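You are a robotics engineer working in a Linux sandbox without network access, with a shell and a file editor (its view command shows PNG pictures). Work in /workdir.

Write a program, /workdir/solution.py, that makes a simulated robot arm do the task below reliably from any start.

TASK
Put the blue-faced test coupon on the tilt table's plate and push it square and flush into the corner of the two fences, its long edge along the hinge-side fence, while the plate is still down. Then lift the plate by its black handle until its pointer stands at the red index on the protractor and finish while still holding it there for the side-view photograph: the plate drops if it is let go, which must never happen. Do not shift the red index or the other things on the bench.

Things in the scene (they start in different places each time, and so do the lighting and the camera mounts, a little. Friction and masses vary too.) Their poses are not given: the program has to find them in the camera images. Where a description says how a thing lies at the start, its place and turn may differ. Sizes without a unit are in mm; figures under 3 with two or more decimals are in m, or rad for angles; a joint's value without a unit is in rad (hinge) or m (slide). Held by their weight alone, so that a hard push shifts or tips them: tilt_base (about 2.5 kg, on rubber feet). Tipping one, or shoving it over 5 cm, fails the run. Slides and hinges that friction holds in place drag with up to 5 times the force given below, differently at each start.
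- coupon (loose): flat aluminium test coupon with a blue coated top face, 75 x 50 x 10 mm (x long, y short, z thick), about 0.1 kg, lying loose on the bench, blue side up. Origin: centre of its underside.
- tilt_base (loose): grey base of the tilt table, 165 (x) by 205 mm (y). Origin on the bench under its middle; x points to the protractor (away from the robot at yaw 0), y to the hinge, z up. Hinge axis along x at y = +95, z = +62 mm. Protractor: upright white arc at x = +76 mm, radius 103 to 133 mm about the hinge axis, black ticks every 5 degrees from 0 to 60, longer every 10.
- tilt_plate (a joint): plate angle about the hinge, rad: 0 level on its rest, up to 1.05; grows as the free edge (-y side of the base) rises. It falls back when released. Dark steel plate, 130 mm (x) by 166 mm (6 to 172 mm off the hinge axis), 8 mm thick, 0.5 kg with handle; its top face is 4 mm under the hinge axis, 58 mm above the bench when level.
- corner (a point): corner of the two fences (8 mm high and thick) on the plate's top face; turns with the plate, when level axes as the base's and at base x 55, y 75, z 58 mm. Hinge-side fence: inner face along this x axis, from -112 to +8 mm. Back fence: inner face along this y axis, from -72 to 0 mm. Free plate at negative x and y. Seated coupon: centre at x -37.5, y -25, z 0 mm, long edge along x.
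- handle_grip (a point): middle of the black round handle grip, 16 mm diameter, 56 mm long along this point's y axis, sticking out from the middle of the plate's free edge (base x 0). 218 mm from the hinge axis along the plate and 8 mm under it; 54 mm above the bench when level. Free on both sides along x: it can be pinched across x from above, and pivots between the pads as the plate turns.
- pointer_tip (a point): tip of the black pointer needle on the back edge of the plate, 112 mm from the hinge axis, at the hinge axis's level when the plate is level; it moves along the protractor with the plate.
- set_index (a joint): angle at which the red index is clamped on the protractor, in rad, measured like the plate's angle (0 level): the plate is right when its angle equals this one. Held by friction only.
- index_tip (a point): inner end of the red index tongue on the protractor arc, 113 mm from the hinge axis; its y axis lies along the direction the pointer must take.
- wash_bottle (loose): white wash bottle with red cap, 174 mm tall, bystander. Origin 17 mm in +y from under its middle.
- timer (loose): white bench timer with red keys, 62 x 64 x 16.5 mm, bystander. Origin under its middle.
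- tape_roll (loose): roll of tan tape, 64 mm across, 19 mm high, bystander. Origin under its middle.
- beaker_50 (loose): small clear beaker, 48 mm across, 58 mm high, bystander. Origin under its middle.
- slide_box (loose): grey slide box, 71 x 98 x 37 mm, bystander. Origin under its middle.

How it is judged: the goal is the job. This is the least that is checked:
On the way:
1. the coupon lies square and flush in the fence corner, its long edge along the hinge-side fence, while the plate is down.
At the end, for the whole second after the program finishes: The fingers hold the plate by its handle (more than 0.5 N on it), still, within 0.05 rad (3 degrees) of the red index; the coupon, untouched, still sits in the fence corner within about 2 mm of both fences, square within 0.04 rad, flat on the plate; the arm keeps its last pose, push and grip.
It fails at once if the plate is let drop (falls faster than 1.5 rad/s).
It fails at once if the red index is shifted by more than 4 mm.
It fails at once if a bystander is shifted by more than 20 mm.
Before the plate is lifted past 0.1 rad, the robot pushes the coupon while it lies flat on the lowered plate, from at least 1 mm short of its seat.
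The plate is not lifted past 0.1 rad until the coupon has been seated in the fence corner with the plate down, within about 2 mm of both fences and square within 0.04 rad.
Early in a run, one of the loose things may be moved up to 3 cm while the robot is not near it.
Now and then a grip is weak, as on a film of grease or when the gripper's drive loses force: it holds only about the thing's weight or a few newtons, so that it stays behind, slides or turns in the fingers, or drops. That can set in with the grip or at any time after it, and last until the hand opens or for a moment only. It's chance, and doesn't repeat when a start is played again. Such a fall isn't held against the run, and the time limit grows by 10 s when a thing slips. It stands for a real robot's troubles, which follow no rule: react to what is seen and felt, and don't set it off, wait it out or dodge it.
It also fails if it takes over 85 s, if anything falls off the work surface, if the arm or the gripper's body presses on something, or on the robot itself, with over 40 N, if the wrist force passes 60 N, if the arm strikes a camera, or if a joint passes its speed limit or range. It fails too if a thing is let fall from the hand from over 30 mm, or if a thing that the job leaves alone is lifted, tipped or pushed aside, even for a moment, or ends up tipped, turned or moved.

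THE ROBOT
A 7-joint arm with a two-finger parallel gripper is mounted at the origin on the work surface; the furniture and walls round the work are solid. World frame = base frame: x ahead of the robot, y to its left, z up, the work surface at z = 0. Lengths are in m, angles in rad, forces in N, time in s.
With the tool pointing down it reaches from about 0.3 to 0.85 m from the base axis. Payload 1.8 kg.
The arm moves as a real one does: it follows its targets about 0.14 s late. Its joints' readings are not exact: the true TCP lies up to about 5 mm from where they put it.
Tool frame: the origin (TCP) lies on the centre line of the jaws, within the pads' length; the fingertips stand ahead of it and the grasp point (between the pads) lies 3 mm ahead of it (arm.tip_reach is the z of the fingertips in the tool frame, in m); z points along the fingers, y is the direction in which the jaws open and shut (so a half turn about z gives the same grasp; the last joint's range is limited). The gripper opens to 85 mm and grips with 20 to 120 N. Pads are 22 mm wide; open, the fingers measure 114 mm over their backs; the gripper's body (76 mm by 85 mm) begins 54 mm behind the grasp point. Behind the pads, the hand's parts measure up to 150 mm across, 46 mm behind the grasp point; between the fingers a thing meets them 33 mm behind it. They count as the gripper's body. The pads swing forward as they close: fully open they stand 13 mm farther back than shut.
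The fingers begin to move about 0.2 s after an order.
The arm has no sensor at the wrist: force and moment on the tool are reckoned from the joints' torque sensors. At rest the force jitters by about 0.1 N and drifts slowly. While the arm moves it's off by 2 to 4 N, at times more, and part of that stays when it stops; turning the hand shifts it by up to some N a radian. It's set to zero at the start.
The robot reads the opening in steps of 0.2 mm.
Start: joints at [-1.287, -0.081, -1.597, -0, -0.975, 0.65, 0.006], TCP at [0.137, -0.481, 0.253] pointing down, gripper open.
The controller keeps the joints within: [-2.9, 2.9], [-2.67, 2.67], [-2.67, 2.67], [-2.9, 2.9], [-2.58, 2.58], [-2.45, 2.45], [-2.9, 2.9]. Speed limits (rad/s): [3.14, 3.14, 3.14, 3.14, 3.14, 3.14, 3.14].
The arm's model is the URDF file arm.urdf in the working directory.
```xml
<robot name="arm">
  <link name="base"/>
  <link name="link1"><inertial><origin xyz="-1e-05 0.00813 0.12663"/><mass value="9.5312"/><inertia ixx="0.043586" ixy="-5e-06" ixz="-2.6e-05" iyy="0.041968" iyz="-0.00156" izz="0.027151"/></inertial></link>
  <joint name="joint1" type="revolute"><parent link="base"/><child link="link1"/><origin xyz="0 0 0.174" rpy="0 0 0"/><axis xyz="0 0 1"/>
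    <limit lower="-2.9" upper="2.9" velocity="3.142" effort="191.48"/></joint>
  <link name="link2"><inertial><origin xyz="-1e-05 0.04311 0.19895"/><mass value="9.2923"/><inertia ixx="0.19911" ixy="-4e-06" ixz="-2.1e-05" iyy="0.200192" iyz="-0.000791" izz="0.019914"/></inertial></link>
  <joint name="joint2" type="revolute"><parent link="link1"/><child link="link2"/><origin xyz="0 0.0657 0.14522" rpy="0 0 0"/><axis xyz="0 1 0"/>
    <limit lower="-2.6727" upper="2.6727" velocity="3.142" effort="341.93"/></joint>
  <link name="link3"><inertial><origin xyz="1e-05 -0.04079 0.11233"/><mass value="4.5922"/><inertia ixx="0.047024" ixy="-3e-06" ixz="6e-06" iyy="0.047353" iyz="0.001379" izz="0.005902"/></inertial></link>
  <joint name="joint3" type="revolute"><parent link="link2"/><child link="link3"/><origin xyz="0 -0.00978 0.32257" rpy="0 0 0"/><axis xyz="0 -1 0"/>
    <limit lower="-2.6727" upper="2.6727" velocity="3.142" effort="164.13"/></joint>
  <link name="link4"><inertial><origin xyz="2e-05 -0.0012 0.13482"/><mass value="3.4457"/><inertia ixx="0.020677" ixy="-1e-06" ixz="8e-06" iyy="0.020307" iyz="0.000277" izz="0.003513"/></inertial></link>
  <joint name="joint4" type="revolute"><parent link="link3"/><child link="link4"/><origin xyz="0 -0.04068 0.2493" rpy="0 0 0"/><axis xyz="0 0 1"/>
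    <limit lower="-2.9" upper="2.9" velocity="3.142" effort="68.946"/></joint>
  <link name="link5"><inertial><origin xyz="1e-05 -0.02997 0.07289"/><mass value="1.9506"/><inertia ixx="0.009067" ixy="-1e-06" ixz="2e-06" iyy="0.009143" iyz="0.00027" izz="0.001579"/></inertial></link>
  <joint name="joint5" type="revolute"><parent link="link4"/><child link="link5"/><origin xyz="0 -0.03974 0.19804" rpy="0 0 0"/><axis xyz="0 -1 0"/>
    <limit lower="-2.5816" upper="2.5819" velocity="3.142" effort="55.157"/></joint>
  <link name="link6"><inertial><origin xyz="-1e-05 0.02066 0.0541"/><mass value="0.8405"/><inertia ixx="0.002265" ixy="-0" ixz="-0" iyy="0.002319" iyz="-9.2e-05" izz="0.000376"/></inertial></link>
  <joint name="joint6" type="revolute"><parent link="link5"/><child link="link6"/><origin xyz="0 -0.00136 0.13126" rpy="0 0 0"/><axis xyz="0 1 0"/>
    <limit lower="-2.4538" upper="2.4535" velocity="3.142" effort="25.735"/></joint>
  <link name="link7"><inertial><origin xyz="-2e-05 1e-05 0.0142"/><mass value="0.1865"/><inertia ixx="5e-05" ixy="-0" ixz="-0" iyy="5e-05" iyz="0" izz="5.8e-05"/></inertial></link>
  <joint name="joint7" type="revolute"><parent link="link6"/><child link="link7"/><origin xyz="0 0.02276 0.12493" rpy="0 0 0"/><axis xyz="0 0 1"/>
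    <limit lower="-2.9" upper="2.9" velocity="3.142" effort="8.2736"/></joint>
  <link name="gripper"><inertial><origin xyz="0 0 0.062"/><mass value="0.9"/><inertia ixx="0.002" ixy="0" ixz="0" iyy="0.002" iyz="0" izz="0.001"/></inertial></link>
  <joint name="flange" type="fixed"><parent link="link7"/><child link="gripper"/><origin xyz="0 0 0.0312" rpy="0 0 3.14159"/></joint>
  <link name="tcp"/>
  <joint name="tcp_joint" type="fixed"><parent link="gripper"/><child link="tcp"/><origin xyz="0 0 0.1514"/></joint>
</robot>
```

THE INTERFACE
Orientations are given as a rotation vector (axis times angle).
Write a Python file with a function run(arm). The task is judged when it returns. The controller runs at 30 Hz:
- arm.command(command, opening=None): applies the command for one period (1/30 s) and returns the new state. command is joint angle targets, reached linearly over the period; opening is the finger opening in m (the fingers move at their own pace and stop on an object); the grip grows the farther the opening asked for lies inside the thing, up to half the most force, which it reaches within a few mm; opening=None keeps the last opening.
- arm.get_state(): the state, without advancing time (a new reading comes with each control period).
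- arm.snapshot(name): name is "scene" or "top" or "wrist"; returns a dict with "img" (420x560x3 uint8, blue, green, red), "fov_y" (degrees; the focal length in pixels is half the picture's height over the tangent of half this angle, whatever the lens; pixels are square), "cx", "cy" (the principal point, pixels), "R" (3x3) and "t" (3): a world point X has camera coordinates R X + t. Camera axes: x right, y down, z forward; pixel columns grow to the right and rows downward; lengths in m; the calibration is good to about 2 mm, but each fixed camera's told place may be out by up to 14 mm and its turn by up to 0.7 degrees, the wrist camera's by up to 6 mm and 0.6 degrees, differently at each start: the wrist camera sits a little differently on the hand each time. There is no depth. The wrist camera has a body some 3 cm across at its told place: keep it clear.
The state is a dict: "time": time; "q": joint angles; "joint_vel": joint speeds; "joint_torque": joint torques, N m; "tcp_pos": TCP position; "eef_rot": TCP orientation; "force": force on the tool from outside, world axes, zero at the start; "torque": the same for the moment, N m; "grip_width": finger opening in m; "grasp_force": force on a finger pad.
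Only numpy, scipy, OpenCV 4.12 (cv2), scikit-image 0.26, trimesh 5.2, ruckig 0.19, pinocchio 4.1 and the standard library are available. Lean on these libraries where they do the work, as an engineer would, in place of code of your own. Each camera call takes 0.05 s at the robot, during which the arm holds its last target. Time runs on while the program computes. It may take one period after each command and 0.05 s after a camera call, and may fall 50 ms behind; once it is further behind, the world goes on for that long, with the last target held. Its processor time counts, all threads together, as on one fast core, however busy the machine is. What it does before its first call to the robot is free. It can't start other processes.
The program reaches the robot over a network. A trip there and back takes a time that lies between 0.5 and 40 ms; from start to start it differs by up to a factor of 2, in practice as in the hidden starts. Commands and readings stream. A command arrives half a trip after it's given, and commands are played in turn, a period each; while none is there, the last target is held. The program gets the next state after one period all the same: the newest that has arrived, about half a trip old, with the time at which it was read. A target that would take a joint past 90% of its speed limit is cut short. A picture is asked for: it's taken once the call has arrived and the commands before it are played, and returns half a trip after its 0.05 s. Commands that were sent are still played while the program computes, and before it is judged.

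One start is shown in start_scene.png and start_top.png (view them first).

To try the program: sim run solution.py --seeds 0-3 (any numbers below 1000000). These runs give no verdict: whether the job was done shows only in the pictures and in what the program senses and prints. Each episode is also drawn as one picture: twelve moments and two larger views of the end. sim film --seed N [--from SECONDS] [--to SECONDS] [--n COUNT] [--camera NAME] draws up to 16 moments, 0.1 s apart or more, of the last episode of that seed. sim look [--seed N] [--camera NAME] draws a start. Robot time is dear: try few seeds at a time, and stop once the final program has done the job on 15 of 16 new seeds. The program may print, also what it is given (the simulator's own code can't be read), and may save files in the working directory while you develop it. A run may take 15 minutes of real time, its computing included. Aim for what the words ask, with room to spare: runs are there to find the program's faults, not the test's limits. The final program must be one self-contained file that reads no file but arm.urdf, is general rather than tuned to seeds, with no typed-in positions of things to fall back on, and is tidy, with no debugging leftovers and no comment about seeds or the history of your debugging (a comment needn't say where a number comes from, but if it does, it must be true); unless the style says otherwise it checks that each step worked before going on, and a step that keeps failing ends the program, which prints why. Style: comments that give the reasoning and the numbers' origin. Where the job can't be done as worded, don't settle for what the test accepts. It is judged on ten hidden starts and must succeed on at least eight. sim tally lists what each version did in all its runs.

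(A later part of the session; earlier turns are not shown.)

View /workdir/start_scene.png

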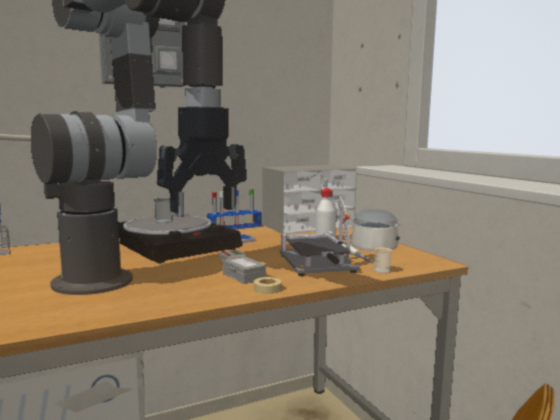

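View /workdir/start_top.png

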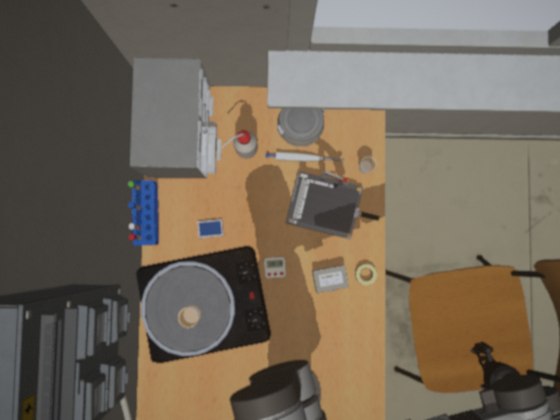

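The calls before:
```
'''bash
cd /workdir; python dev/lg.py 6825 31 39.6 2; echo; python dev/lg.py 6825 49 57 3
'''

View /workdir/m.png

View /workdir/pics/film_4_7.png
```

```text
31.01 [541.1 -18.   94.7] [ 2.1  0.5 11.3] [-3.1  1.2  0.5] 16.0 0.0
31.07 [541.1 -18.   91.9] [ 2.1  0.4 10.5] [-2.7  1.1 -0.3] 16.0 0.0
31.14 [541.1 -18.   91.6] [0.5 0.3 5.3] [-2.2  0.9 -0.1] 16.0 0.0
31.21 [541.1 -18.   91.6] [-1.1  0.2  0.9] [-2.2  1.2 -0.5] 16.0 0.0
31.27 [541.1 -18.   91.6] [-1.   0.1 -0.4] [-3.3  1.2 -0.2] 16.0 0.0
31.34 [541.1 -18.   91.6] [-0.   0.   0.1] [-3.1  1.4  1.2] 16.0 0.0
31.41 [541.1 -18.   91.6] [ 0.3 -0.   0.3] [-3.1  1.6  1. ] 16.0 0.0
31.48 [541.1 -18.   90.8] [-0.  -0.1  0.8] [-3.6  1.7 -0.1] 16.0 0.0
31.54 [541.1 -18.   90. ] [ 0.3 -0.1  1.8] [-3.4  1.5 -0. ] 16.0 0.0
31.61 [541.1 -18.   89.2] [ 1.  -0.1  2.7] [-3.1  1.1  0.6] 16.0 0.0
31.68 [541.1 -18.   88.4] [ 0.7 -0.1  2.4] [-3.3  1.6  0.5] 16.0 0.0
31.74 [541.1 -18.   87.6] [0.1 0.  1.9] [-3.9  1.6  0.3] 16.0 0.0
31.81 [541.1 -18.   86.8] [-0.   0.1  1.7] [-3.6  1.6  0.3] 16.0 0.0
31.88 [541.1 -18.   86. ] [0.1 0.1 1.8] [-3.7  1.9  0.2] 16.0 0.0
31.94 [541.1 -18.   85.2] [0.1 0.1 1.8] [-3.9  1.1  0.5] 16.0 0.0
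32.01 [541.1 -18.   84.4] [0.1 0.1 1.8] [-4.1  1.   1. ] 16.0 0.0
32.08 [541.1 -18.   83.6] [0.1 0.1 1.8] [-3.5  1.9  1.4] 16.0 0.0
32.14 [541.1 -18.   82.8] [0.1 0.1 1.8] [-3.2  1.7  1.4] 16.0 0.0
32.21 [541.1 -18.   82. ] [0.1 0.2 1.8] [-2.9  2.1  1.9] 16.0 0.1
32.27 [541.1 -18.   81.2] [0.2 0.1 2.4] [-5.7  2.3  5.6] 16.0 2.0
32.34 [541.1 -18.   83.6] [ 0.2  0.1 -0.3] [-8.1  2.7 10.9] 16.0 4.8
32.41 [541.1 -18.   84.7] [ 0.2  0.1 -1.3] [-8.1  2.3 10.6] 16.0 4.7
32.48 [541.1 -18.   85.5] [ 0.2  0.1 -2.2] [-8.1  2.7 10.6] 16.0 4.8
32.54 [541.1 -18.   85.5] [ 0.2  0.1 -2.2] [-8.2  2.6 10.7] 16.0 4.8
32.61 [541.1 -18.   85.5] [ 0.2  0.1 -2.2] [-7.6  2.7 10.7] 16.0 4.7
32.67 [541.3 -16.8  85.5] [ 0.1 -1.1 -2.2] [-7.   2.6 10.6] 16.0 4.7
32.74 [541.6 -14.4  85.5] [-0.3 -3.4 -2.2] [-7.1  2.5 10.6] 16.0 4.7
32.81 [541.9 -12.   85.5] [-0.6 -5.8 -2.2] [-6.7  2.2 10.3] 16.0 4.7
32.88 [542.2  -9.7  85.5] [-0.9 -7.9 -2.2] [-6.8 -3.4  9.9] 16.0 4.5
32.94 [542.5  -7.3  85.5] [-1.  -9.5 -2.2] [-5.7 -6.2  9. ] 16.0 4.2
33.01 [542.8  -4.9  85.5] [-0.9 -9.3 -2.1] [-4.1 -3.6  5.4] 16.0 3.2
33.08 [543.1  -2.5  85.5] [-1.  -9.2 -2.1] [-4.1 -4.9  5. ] 16.0 2.9
33.14 [543.5  -0.1  85.5] [-1.2 -9.  -2.1] [-4.5 -4.3  5.2] 16.0 2.8
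33.21 [543.8   2.2  85.5] [-1.2 -9.1 -2.1] [-3.6 -3.6  7.1] 16.0 2.9
33.27 [544.1   4.6  85.5] [-1.2 -9.1 -2.1] [-2.4 -3.9  7.3] 16.0 2.9
33.34 [544.4   7.   85.5] [-1.2 -9.1 -2.1] [-2.4 -3.9  6.9] 16.0 2.9
33.41 [544.7   9.4  85.5] [-1.1 -9.2 -2.1] [-2.5 -4.1  6.7] 16.0 2.9
33.48 [545.   11.5  85.5] [-1.1 -8.9 -2.1] [-4.  -3.9  5.4] 16.0 2.9
33.54 [545.2  13.1  85.5] [-0.9 -8.1 -2.1] [-3.3 -4.2  4.4] 16.0 2.9
33.61 [545.3  14.2  85.5] [-0.8 -7.2 -2.1] [-3.6 -4.5  4.6] 16.0 2.9
33.67 [545.5  15.1  85.5] [-0.7 -6.4 -2.1] [-4.2 -4.8  6.1] 16.0 2.9
33.74 [545.6  15.9  85.5] [-0.6 -5.9 -2.1] [-4.1 -4.9  5.3] 16.0 2.9
33.81 [545.7  16.7  85.5] [-0.6 -5.6 -2.1] [-3.9 -5.4  5.8] 16.0 2.9
33.88 [545.8  17.5  85.5] [-0.6 -5.5 -2.1] [-4.  -5.5  5.9] 16.0 2.9
33.94 [545.9  18.3  85.5] [-0.6 -5.6 -2.1] [-3.6 -5.6  6. ] 16.0 3.0
34.01 [546.   19.1  85.5] [-0.6 -5.6 -2.1] [-3.6 -5.4  6.1] 16.0 3.0
34.08 [546.1  19.9  85.5] [-0.6 -5.6 -2.1] [-3.7 -5.2  6.1] 16.0 3.0
34.14 [546.2  20.7  85.5] [-0.6 -5.6 -2.1] [-4.1 -5.1  6.5] 16.0 3.2
34.21 [546.3  21.5  85.5] [-0.7 -6.2 -2.1] [-4.2 -7.1  6.7] 16.0 4.0
34.27 [546.4  22.3  85.5] [-0.7 -6.7 -2.1] [-4.3 -9.   6.5] 16.0 4.9
34.34 [546.5  23.1  85.5] [-0.8 -7.4 -2.1] [ -4.4 -10.5   6.7] 16.0 5.8
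34.41 [545.5  15.6  85.5] [ 0.1  0.2 -2.1] [ -4.5 -11.6   6.7] 16.0 6.3
34.48 [545.3  14.3  85.5] [ 0.4  1.7 -2.1] [-4.2 -5.9  6.3] 16.0 5.4
34.54 [545.   11.8  85.5] [ 0.8  3.9 -2.1] [-4.9  1.1  7.1] 16.0 4.6
34.61 [544.9  10.8  85.5] [ 0.9  4.5 -2.2] [-5.5  6.5  7.8] 16.0 4.5
34.67 [544.9  10.7  85.6] [ 1.1  3.9 -2.2] [-6.2  8.4  7.6] 16.0 3.8
34.74 [544.9  10.7  87.1] [ 1.4  2.7 -3.7] [-4.8  7.5  6. ] 16.0 3.2
34.81 [544.9  10.7  92.1] [ 1.4  1.9 -8.5] [-3.8  5.3  3.8] 16.0 1.9
34.88 [544.9  10.7  98.5] [ -0.    0.7 -14.8] [-2.8  1.9  1.2] 16.0 0.4
34.94 [544.9  10.7 103.7] [ -4.9   0.  -19.3] [-4.8  0.2 -2.9] 16.0 0.0
35.01 [544.9  10.7 105.5] [ -5.3  -0.2 -15.5] [-3.7  1.5 -1.7] 16.0 0.0
35.08 [544.9  10.7 105.6] [-1.2 -0.1 -6.8] [-3.   0.4 -0.1] 16.0 0.0
35.14 [544.5  11.2 105.6] [ 1.7 -0.6 -1.3] [-2.8  0.4  1.1] 16.0 0.0
35.21 [541.7  14.5 105.6] [ 3.9 -3.9 -0.4] [-3.8  0.4  0.1] 16.0 0.0
35.27 [534.6  22.8 105.6] [  9.3 -12.3  -0.7] [-3.9  0.3 -1.2] 16.0 0.0
35.34 [524.3  34.9 105.5] [ 19.6 -21.8   2.1] [-1.9 -0.8  1.3] 16.0 0.0
35.41 [513.2  48.1 105.5] [ 26.2 -26.7   3.8] [-1.1 -0.2  0.9] 16.0 0.0
35.48 [503.5  59.4 105.5] [ 25.4 -27.1   2.8] [-1.8  1.6 -1. ] 16.0 0.0
35.54 [497.6  66.3 105.5] [ 20.7 -21.7   2.7] [-3.1  0.4 -0.4] 16.0 0.0
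35.61 [495.7  68.6 105.5] [ 13.9 -12.8   3.4] [-3.9  2.7  0.5] 16.0 0.0
35.67 [495.5  68.8 105.5] [ 7.9 -5.4  3.7] [-4.5  2.3 -0.5] 16.0 0.0
35.74 [495.5  68.8 105.1] [ 4.6 -1.8  4. ] [-4.2  2.   0.1] 16.0 0.0
35.81 [495.5  68.8 101.9] [ 2.8 -0.7  6.1] [-3.5  1.4 -0.2] 16.0 0.0
35.88 [495.5  68.8  95.8] [ 1.5 -0.5 10.6] [-2.8  1.1  0.5] 16.0 0.0
35.94 [495.5  68.8  89.6] [ 0.4 -0.7 14.3] [-4.3  1.5 -0.6] 16.0 0.0
36.01 [495.5  68.8  86.1] [ 1.4 -0.4 13.6] [-3.6  1.7 -0. ] 16.0 0.0
36.08 [495.5  68.8  85.5] [ 0.5 -0.5  7.6] [-3.3  1.7  0.2] 16.0 0.0
36.14 [495.5  68.8  85.5] [-1.4 -0.7  1.9] [-3.   0.8 -0.1] 16.0 0.0
36.21 [495.5  68.8  85.5] [-1.5 -0.6 -0.1] [-2.4  1.1  0.3] 16.0 0.0
36.27 [496.7  68.6  85.5] [-1.5 -0.2  0.3] [-3.1  2.   0.4] 16.0 0.0
36.34 [499.1  68.3  85.5] [-3.2  0.4  0.5] [-3.2  1.7  1.1] 16.0 0.0
36.41 [501.5  68.   85.5] [-5.8  0.6 -1.1] [-3.7  1.5  0. ] 16.0 0.0
36.48 [503.8  67.7  85.5] [-9.1  0.8 -3.8] [-4.8  1.   1.2] 16.0 0.0
36.54 [506.2  67.4  85.5] [-9.3  1.5 -3.9] [-3.1  1.   0.1] 16.0 0.0
36.61 [508.6  67.1  85.5] [-7.4  2.  -2.2] [-4.2  1.5 -0.1] 16.0 0.0
36.67 [511.   66.8  85.5] [-6.3  2.  -1.2] [-3.5  2.6 -0.4] 16.0 0.0
36.74 [513.4  66.4  85.5] [-6.1  1.5 -0.9] [-3.   1.4 -0.1] 16.0 0.1
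36.81 [515.7  66.1  85.5] [-6.   1.1 -0.8] [-4.5  2.1 -0. ] 16.0 0.0
36.88 [518.1  65.8  85.5] [-5.8  0.7 -0.6] [-5.4  1.4 -0.7] 16.0 0.1
36.94 [520.5  65.5  85.5] [-5.6  0.3 -0.4] [-4.   1.7 -0.1] 16.0 0.1
37.01 [522.9  65.2  85.5] [-5.5  0.2 -0.3] [-4.4  1.7 -0.4] 16.0 0.1
37.08 [525.3  64.9  85.5] [-5.4  0.3 -0.2] [-3.   0.3 -0.2] 16.0 0.1
37.14 [527.6  64.6  85.5] [-5.4  0.3 -0.2] [-2.   1.7 -1. ] 16.0 0.1
37.21 [530.   64.3  85.5] [-5.4  0.4 -0.2] [-2.2  1.  -1. ] 16.0 0.1
37.27 [532.4  64.   85.5] [-5.4  0.5 -0.1] [-2.7  0.4 -0.7] 16.0 0.1
37.34 [534.5  63.7  85.5] [-5.1  0.5 -0.1] [-3.3  0.8  0.7] 16.0 0.1
37.41 [536.   63.5  85.5] [-4.3  0.4 -0.1] [-3.4  2.1  1. ] 16.0 0.1
37.48 [537.2  63.3  85.5] [-3.4  0.3 -0.1] [-4.   2.4  0.5] 16.0 0.1
37.54 [538.1  63.2  85.5] [-2.6  0.2 -0.1] [-3.6  3.1 -0.2] 16.0 0.1
37.61 [538.9  63.1  85.5] [-2.1  0.2 -0.1] [-3.   1.6 -1.2] 16.0 0.1
37.67 [539.7  63.   85.5] [-2.   0.2 -0.1] [-2.7  1.3 -1.4] 16.0 0.1
37.74 [540.5  62.9  85.5] [-1.9  0.2 -0.1] [-2.9  2.3 -1.9] 16.0 0.1
37.81 [541.3  62.8  85.5] [-1.9  0.2 -0. ] [-3.1  2.1 -1.7] 16.0 0.1
37.88 [542.1  62.7  85.5] [-1.8  0.2 -0. ] [-3.3  1.2 -2. ] 16.0 0.1
37.94 [542.9  62.6  85.5] [-1.8  0.2  0. ] [-3.1  1.7 -2. ] 16.0 0.1
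38.01 [543.6  62.5  85.5] [-1.8  0.2 -0. ] [-3.3  2.1 -1.4] 16.0 0.1
38.08 [544.4  62.4  85.5] [-1.8  0.2 -0. ] [-3.4  2.4 -1. ] 16.0 0.1
38.14 [545.2  62.3  85.5] [-1.8  0.2 -0. ] [-3.4  2.1 -0.9] 16.0 0.1
38.21 [546.   62.2  85.5] [-1.8  0.2 -0. ] [-3.7  2.2 -0.6] 16.0 0.1
38.27 [546.8  62.1  85.5] [-1.9  0.3 -0. ] [-4.   2.9  0.2] 16.0 0.4
38.34 [547.6  62.   85.5] [-2.5  0.3 -0.2] [-6.2  3.4  2. ] 16.0 1.2
38.41 [548.4  61.9  85.5] [-3.1  0.4 -0.2] [-8.4  3.8  4. ] 16.0 2.3
38.48 [545.3  62.3  85.5] [ 0.1  0.  -0.2] [-10.4   4.    6.3] 16.0 3.5
38.54 [544.9  62.3  85.5] [ 0.6 -0.1 -0.2] [-11.1   4.4   7.2] 16.0 3.9
38.61 [542.6  62.6  85.5] [ 2.8 -0.4 -0.2] [-10.7   4.5   6. ] 16.0 3.8
38.67 [540.6  62.9  85.5] [ 4.6 -0.7  0. ] [-7.   4.1  0. ] 16.0 2.2
38.74 [540.4  62.9  85.5] [ 4.5 -1.2  0.3] [-2.6  1.7 -0.4] 16.0 0.2
38.81 [540.4  62.9  86. ] [ 3.6 -1.2  0.6] [-2.8  1.   1.3] 16.0 0.0
38.88 [540.4  62.9  89.2] [ 2.7 -1.4 -2.5] [-2.9  1.4  0.9] 16.0 0.0
38.94 [540.4  62.9  95.3] [ 2.1 -1.4 -8.3] [-3.3  2.2 -0.8] 16.0 0.0
39.01 [540.4  62.9 101.4] [  1.8  -1.  -12.1] [-0.8  2.1 -0. ] 16.0 0.0
39.08 [540.4  62.9 104.9] [ -1.6  -1.2 -13.5] [-2.7  2.5 -0.8] 16.0 0.0
39.14 [540.4  62.9 105.5] [-3.  -1.3 -9.8] [-3.8  1.   0.2] 16.0 0.0
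39.21 [540.4  62.9 105.6] [-0.4 -0.6 -3.7] [-4.2  1.4  0.8] 16.0 0.0
39.27 [540.4  62.9 107.1] [ 1.  -0.2 -2. ] [-3.2  0.7  0.3] 16.0 0.0
39.34 [540.4  62.9 112.8] [-0.  -0.3 -7.6] [-3.5  1.4 -0.7] 16.0 0.0
39.41 [540.4  62.9 123.8] [ -1.8  -0.6 -18.1] [-3.5  1.9 -1.7] 17.5 0.0
39.48 [540.4  62.9 140.1] [ -2.8  -0.9 -30. ] [-4.   0.9 -1.6] 26.9 0.0
39.54 [540.4  62.9 160.5] [ -2.6  -1.  -40.2] [-2.8  1.8 -0.7] 36.8 0.0

49.00 [ 551.9 -147.6  120.1] [ 0.  -1.4  4.6] [-5.6 -1.7 -1.3] 45.1 0.0
49.10 [ 551.9 -147.6  120.1] [ 0.9 -1.3  2.6] [-5.5 -2.3 -1. ] 45.1 0.0
49.20 [ 551.9 -147.6  120.1] [ 1.7 -1.   2.5] [-5.5 -2.7 -1.1] 45.1 0.0
49.36 [ 551.9 -147.6  120. ] [ 0.9 -0.5  1.4] [-4.9 -2.3 -0.3] 45.1 0.0
49.46 [ 552.  -146.2  116.3] [ 0.4 -1.6  4.3] [-4.7 -2.1 -0.4] 45.1 0.0
49.56 [ 552.3 -141.9  105.6] [ 0.6 -5.6 13.2] [-4.9 -2.4  0. ] 45.1 0.0
49.66 [ 552.6 -138.1   95.9] [ 0.5 -6.9 15.1] [-5.2 -2.2 -0.3] 45.1 0.0
49.76 [ 552.7 -137.2   93.7] [-1.5 -2.8  5.8] [-2.2 -3.1  0.5] 45.1 0.0
49.86 [ 552.7 -137.    93.2] [-2.5 -0.5 -0. ] [-5.4 -2.8 -1.1] 45.1 0.0
49.96 [ 553.1 -133.7   87.2] [-1.  -4.   6.1] [-6.2 -4.1 -0. ] 45.1 0.0
50.06 [ 553.8 -128.3   77.3] [ 0.1 -8.4 13.6] [-6.9 -4.3  0.3] 45.1 0.0
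50.16 [ 554.5 -122.9   67.3] [-0.4 -8.6 15.1] [-4.4 -3.8 -0.5] 45.1 0.0
50.26 [ 555.  -118.8   59.7] [-1.3 -6.6 12. ] [-4.2 -2.3  0.4] 45.1 0.0
50.36 [ 555.1 -118.2   58.6] [-1.2 -1.8  4.1] [-4.4 -3.5 -0.7] 45.1 0.0
50.46 [ 555.1 -118.2   58.6] [-1.2  0.4  0.2] [-5.  -2.5  0.1] 45.1 0.0
50.56 [ 555.1 -118.2   58.6] [ 0.1 -0.2  0.3] [-5.5 -2.4  0.1] 45.1 0.0
50.66 [ 555.1 -118.2   58.6] [ 0.  -0.2  0.1] [-6.  -2.5 -0.2] 45.1 0.0
50.76 [ 555.1 -118.2   58.6] [ 0.3 -0.3  0.3] [-6.5 -2.9 -0.1] 45.1 0.0
50.86 [ 555.1 -118.2   58.6] [ 0.1 -0.1  0.1] [-6.7 -2.4 -0.2] 34.2 0.0
50.96 [ 555.1 -118.2   58.6] [ 0.3 -0.2  0.3] [-6.4 -2.6  0.1] 19.1 0.0
51.06 [ 555.1 -118.2   58.6] [ 1.1 -0.5  0.5] [-5.6 -2.3  0.9] 14.2 58.7
51.16 [ 555.1 -118.2   58.6] [ 1.1 -0.5  0.4] [-5.3 -3.2  2.2] 14.2 58.8
51.26 [ 555.1 -118.2   58.7] [ 1.1 -0.5  0.3] [-5.  -3.1  2.7] 14.2 58.8
51.36 [ 555.1 -118.3   60.6] [ 1.1 -0.5 -1.6] [-4.8 -3.4  3.8] 14.2 58.9
51.46 [ 555.1 -118.3   65.2] [ 1.2 -0.4 -6.2] [-5.9 -6.6  6.3] 14.2 59.3
51.56 [ 555.1 -118.2   70.3] [  1.   -0.4 -10.6] [-1.3 -5.8 -2.3] 14.2 58.3
51.66 [ 555.1 -118.1   73.4] [ 1.  -0.5 -7.8] [-3.3 -5.7 -0.5] 14.2 58.6
51.76 [ 555.1 -118.1   74. ] [ 1.  -0.4 -3.5] [-3.9 -6.5 -1.2] 14.2 58.7
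51.86 [ 555.1 -118.1   74. ] [ 1.  -0.4 -1.1] [-3.5 -6.9 -1.7] 14.2 58.7
51.96 [ 555.1 -118.1   74. ] [ 1.  -0.3 -0.9] [-2.3 -7.2 -2.3] 14.2 58.7
52.06 [ 555.1 -118.1   74. ] [ 1.  -0.3 -0.9] [-2.3 -7.2 -2.2] 14.2 58.7
52.16 [ 555.1 -118.1   74. ] [ 1.  -0.4 -0.9] [-2.2 -7.1 -2.2] 14.2 58.7
52.33 [ 555.1 -118.1   74.1] [ 1.  -0.3 -1. ] [-2.3 -7.1 -2.2] 14.2 58.6
52.42 [ 555.1 -118.    76. ] [ 1.  -0.5 -2.9] [-1.7 -6.7 -2. ] 14.2 58.6
52.52 [ 555.2 -117.6   81. ] [ 0.9 -0.8 -7.3] [-0.7 -6.9 -3.4] 14.2 58.5
52.62 [ 555.3 -116.9   88.9] [  0.8  -1.3 -11.9] [-1.6 -5.2 -4.1] 14.2 58.5
52.73 [ 555.4 -115.7   97.6] [  0.7  -1.9 -14. ] [-0.4 -4.7 -4.5] 14.2 58.5
52.83 [ 555.6 -114.2  106.3] [  0.5  -2.5 -14. ] [-1.8 -6.4 -2.5] 14.2 58.6
52.92 [ 555.9 -112.4  114.9] [  0.4  -3.  -13.8] [-2.3 -7.7 -2.8] 14.2 58.7
53.02 [ 556.1 -110.2  123.4] [  0.3  -3.4 -13.5] [-2.5 -7.  -1.6] 14.2 58.7
53.12 [ 556.4 -107.9  131.1] [  0.2  -3.7 -12.7] [-4.  -5.8 -1.1] 14.2 58.7
53.23 [ 556.6 -106.2  136.2] [ 0.3 -3.2 -9.6] [-4.9 -6.5 -0.7] 14.2 58.8
53.33 [ 556.7 -105.5  138.2] [ 0.3 -1.8 -5.2] [-5.7 -7.1  0.5] 14.2 58.8
53.42 [ 556.7 -105.4  138.3] [ 0.4 -0.8 -2.1] [-4.9 -7.7  0.2] 14.2 58.9
53.52 [ 556.7 -105.4  138.3] [ 0.4 -0.5 -1.3] [-4.4 -7.6  0.7] 14.2 58.8
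53.62 [ 556.7 -105.4  138.3] [ 0.4 -0.4 -1.2] [-4.  -7.3  0.8] 14.2 58.8
53.73 [ 556.7 -105.4  138.3] [ 0.4 -0.4 -1.3] [-4.2 -7.1  0.9] 14.2 58.7
53.83 [ 556.7 -105.4  138.3] [ 0.4 -0.5 -1.2] [-4.1 -7.   0.8] 14.2 58.7
53.98 [ 556.7 -105.3  138.7] [ 0.4 -0.6 -1.7] [-4.1 -6.9  0.9] 14.2 58.7
54.08 [ 556.9 -104.3  141.5] [ 0.3 -1.6 -4.4] [-3.5 -6.6  0.4] 14.2 58.7
54.18 [ 557.1 -102.   147.2] [-0.  -3.4 -8.9] [-2.5 -6.2  0.6] 14.2 58.6
54.28 [557.6 -98.7 154.9] [ -0.4  -5.4 -13.2] [ 0.9 -8.5 -1.5] 14.2 58.6
54.38 [558.  -94.9 162.9] [ -1.9  -6.2 -15.6] [-1.  -9.   1.3] 14.2 58.8
54.48 [558.5 -90.9 170.6] [ -2.   -6.7 -15.3] [-2.  -8.3  2. ] 14.2 58.9
54.58 [559.1 -86.5 178.2] [ -2.1  -7.3 -15. ] [-2.1 -9.5  2.3] 14.2 59.0
54.68 [559.7 -81.8 185.6] [ -2.2  -7.8 -14.6] [-2.1 -8.3  2. ] 14.2 59.0
54.78 [560.2 -77.7 191.6] [ -2.2  -7.6 -13.1] [-2.5 -9.5  1.6] 14.2 59.0
54.88 [560.5 -75.2 195.1] [-1.9 -5.4 -9.1] [-2.5 -7.6  3.3] 14.2 59.0
54.98 [560.6 -74.5 196. ] [-1.5 -2.1 -4.1] [-2.4 -7.9  1.5] 14.2 59.1
55.08 [560.6 -74.5 196. ] [-1.3 -0.1 -1.3] [-2.3 -6.2  1.2] 14.2 59.0
55.18 [560.6 -74.5 196. ] [-1.3  0.4 -0.6] [-1.4 -6.3 -0. ] 14.2 58.9
55.28 [560.6 -74.5 196. ] [-1.3  0.5 -0.5] [-1.2 -5.8 -0.2] 14.2 58.9
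55.38 [560.6 -74.5 196. ] [-1.2  0.5 -0.5] [-0.9 -5.7 -0.3] 14.2 58.9
55.55 [560.6 -74.5 196.1] [-1.3  0.5 -0.5] [-0.8 -5.5 -0.2] 14.2 58.9
55.65 [560.7 -73.8 196.9] [-1.3 -0.1 -1.3] [-0.8 -5.1 -0.4] 14.2 58.9
55.75 [560.9 -72.1 199.1] [-1.5 -1.7 -3.4] [-0.5 -5.3 -0.6] 14.2 58.8
55.85 [561.1 -70.6 201.1] [-1.6 -2.1 -3.8] [-1.2 -6.  -0.3] 14.2 58.8
55.95 [561.1 -70.3 201.5] [-1.4 -0.7 -2. ] [-1.6 -6.6 -0. ] 14.2 58.9
56.05 [561.1 -70.3 201.5] [-1.3  0.2 -0.9] [-1.8 -5.8  0. ] 14.2 58.9
56.15 [561.1 -70.3 201.5] [-1.3  0.3 -0.7] [-1.7 -5.5 -0.2] 14.2 58.9
56.25 [561.1 -70.3 201.5] [-1.3  0.3 -0.6] [-2.  -5.7 -0.2] 14.2 58.9
56.35 [561.1 -70.3 201.5] [-1.3  0.3 -0.6] [-1.8 -5.9  0. ] 14.2 58.9
56.51 [561.1 -70.3 201.5] [-1.3  0.3 -0.6] [-1.8 -5.6 -0.2] 14.2 58.9
56.61 [561.1 -70.3 201.5] [-1.3  0.3 -0.6] [-1.9 -5.6 -0.3] 14.2 58.9
56.71 [561.1 -70.3 201.5] [-1.3  0.3 -0.6] [-2.  -5.5 -0.1] 14.2 58.9
56.81 [561.1 -70.3 201.5] [-1.3  0.3 -0.6] [-2.  -5.6 -0.3] 14.2 58.9
```

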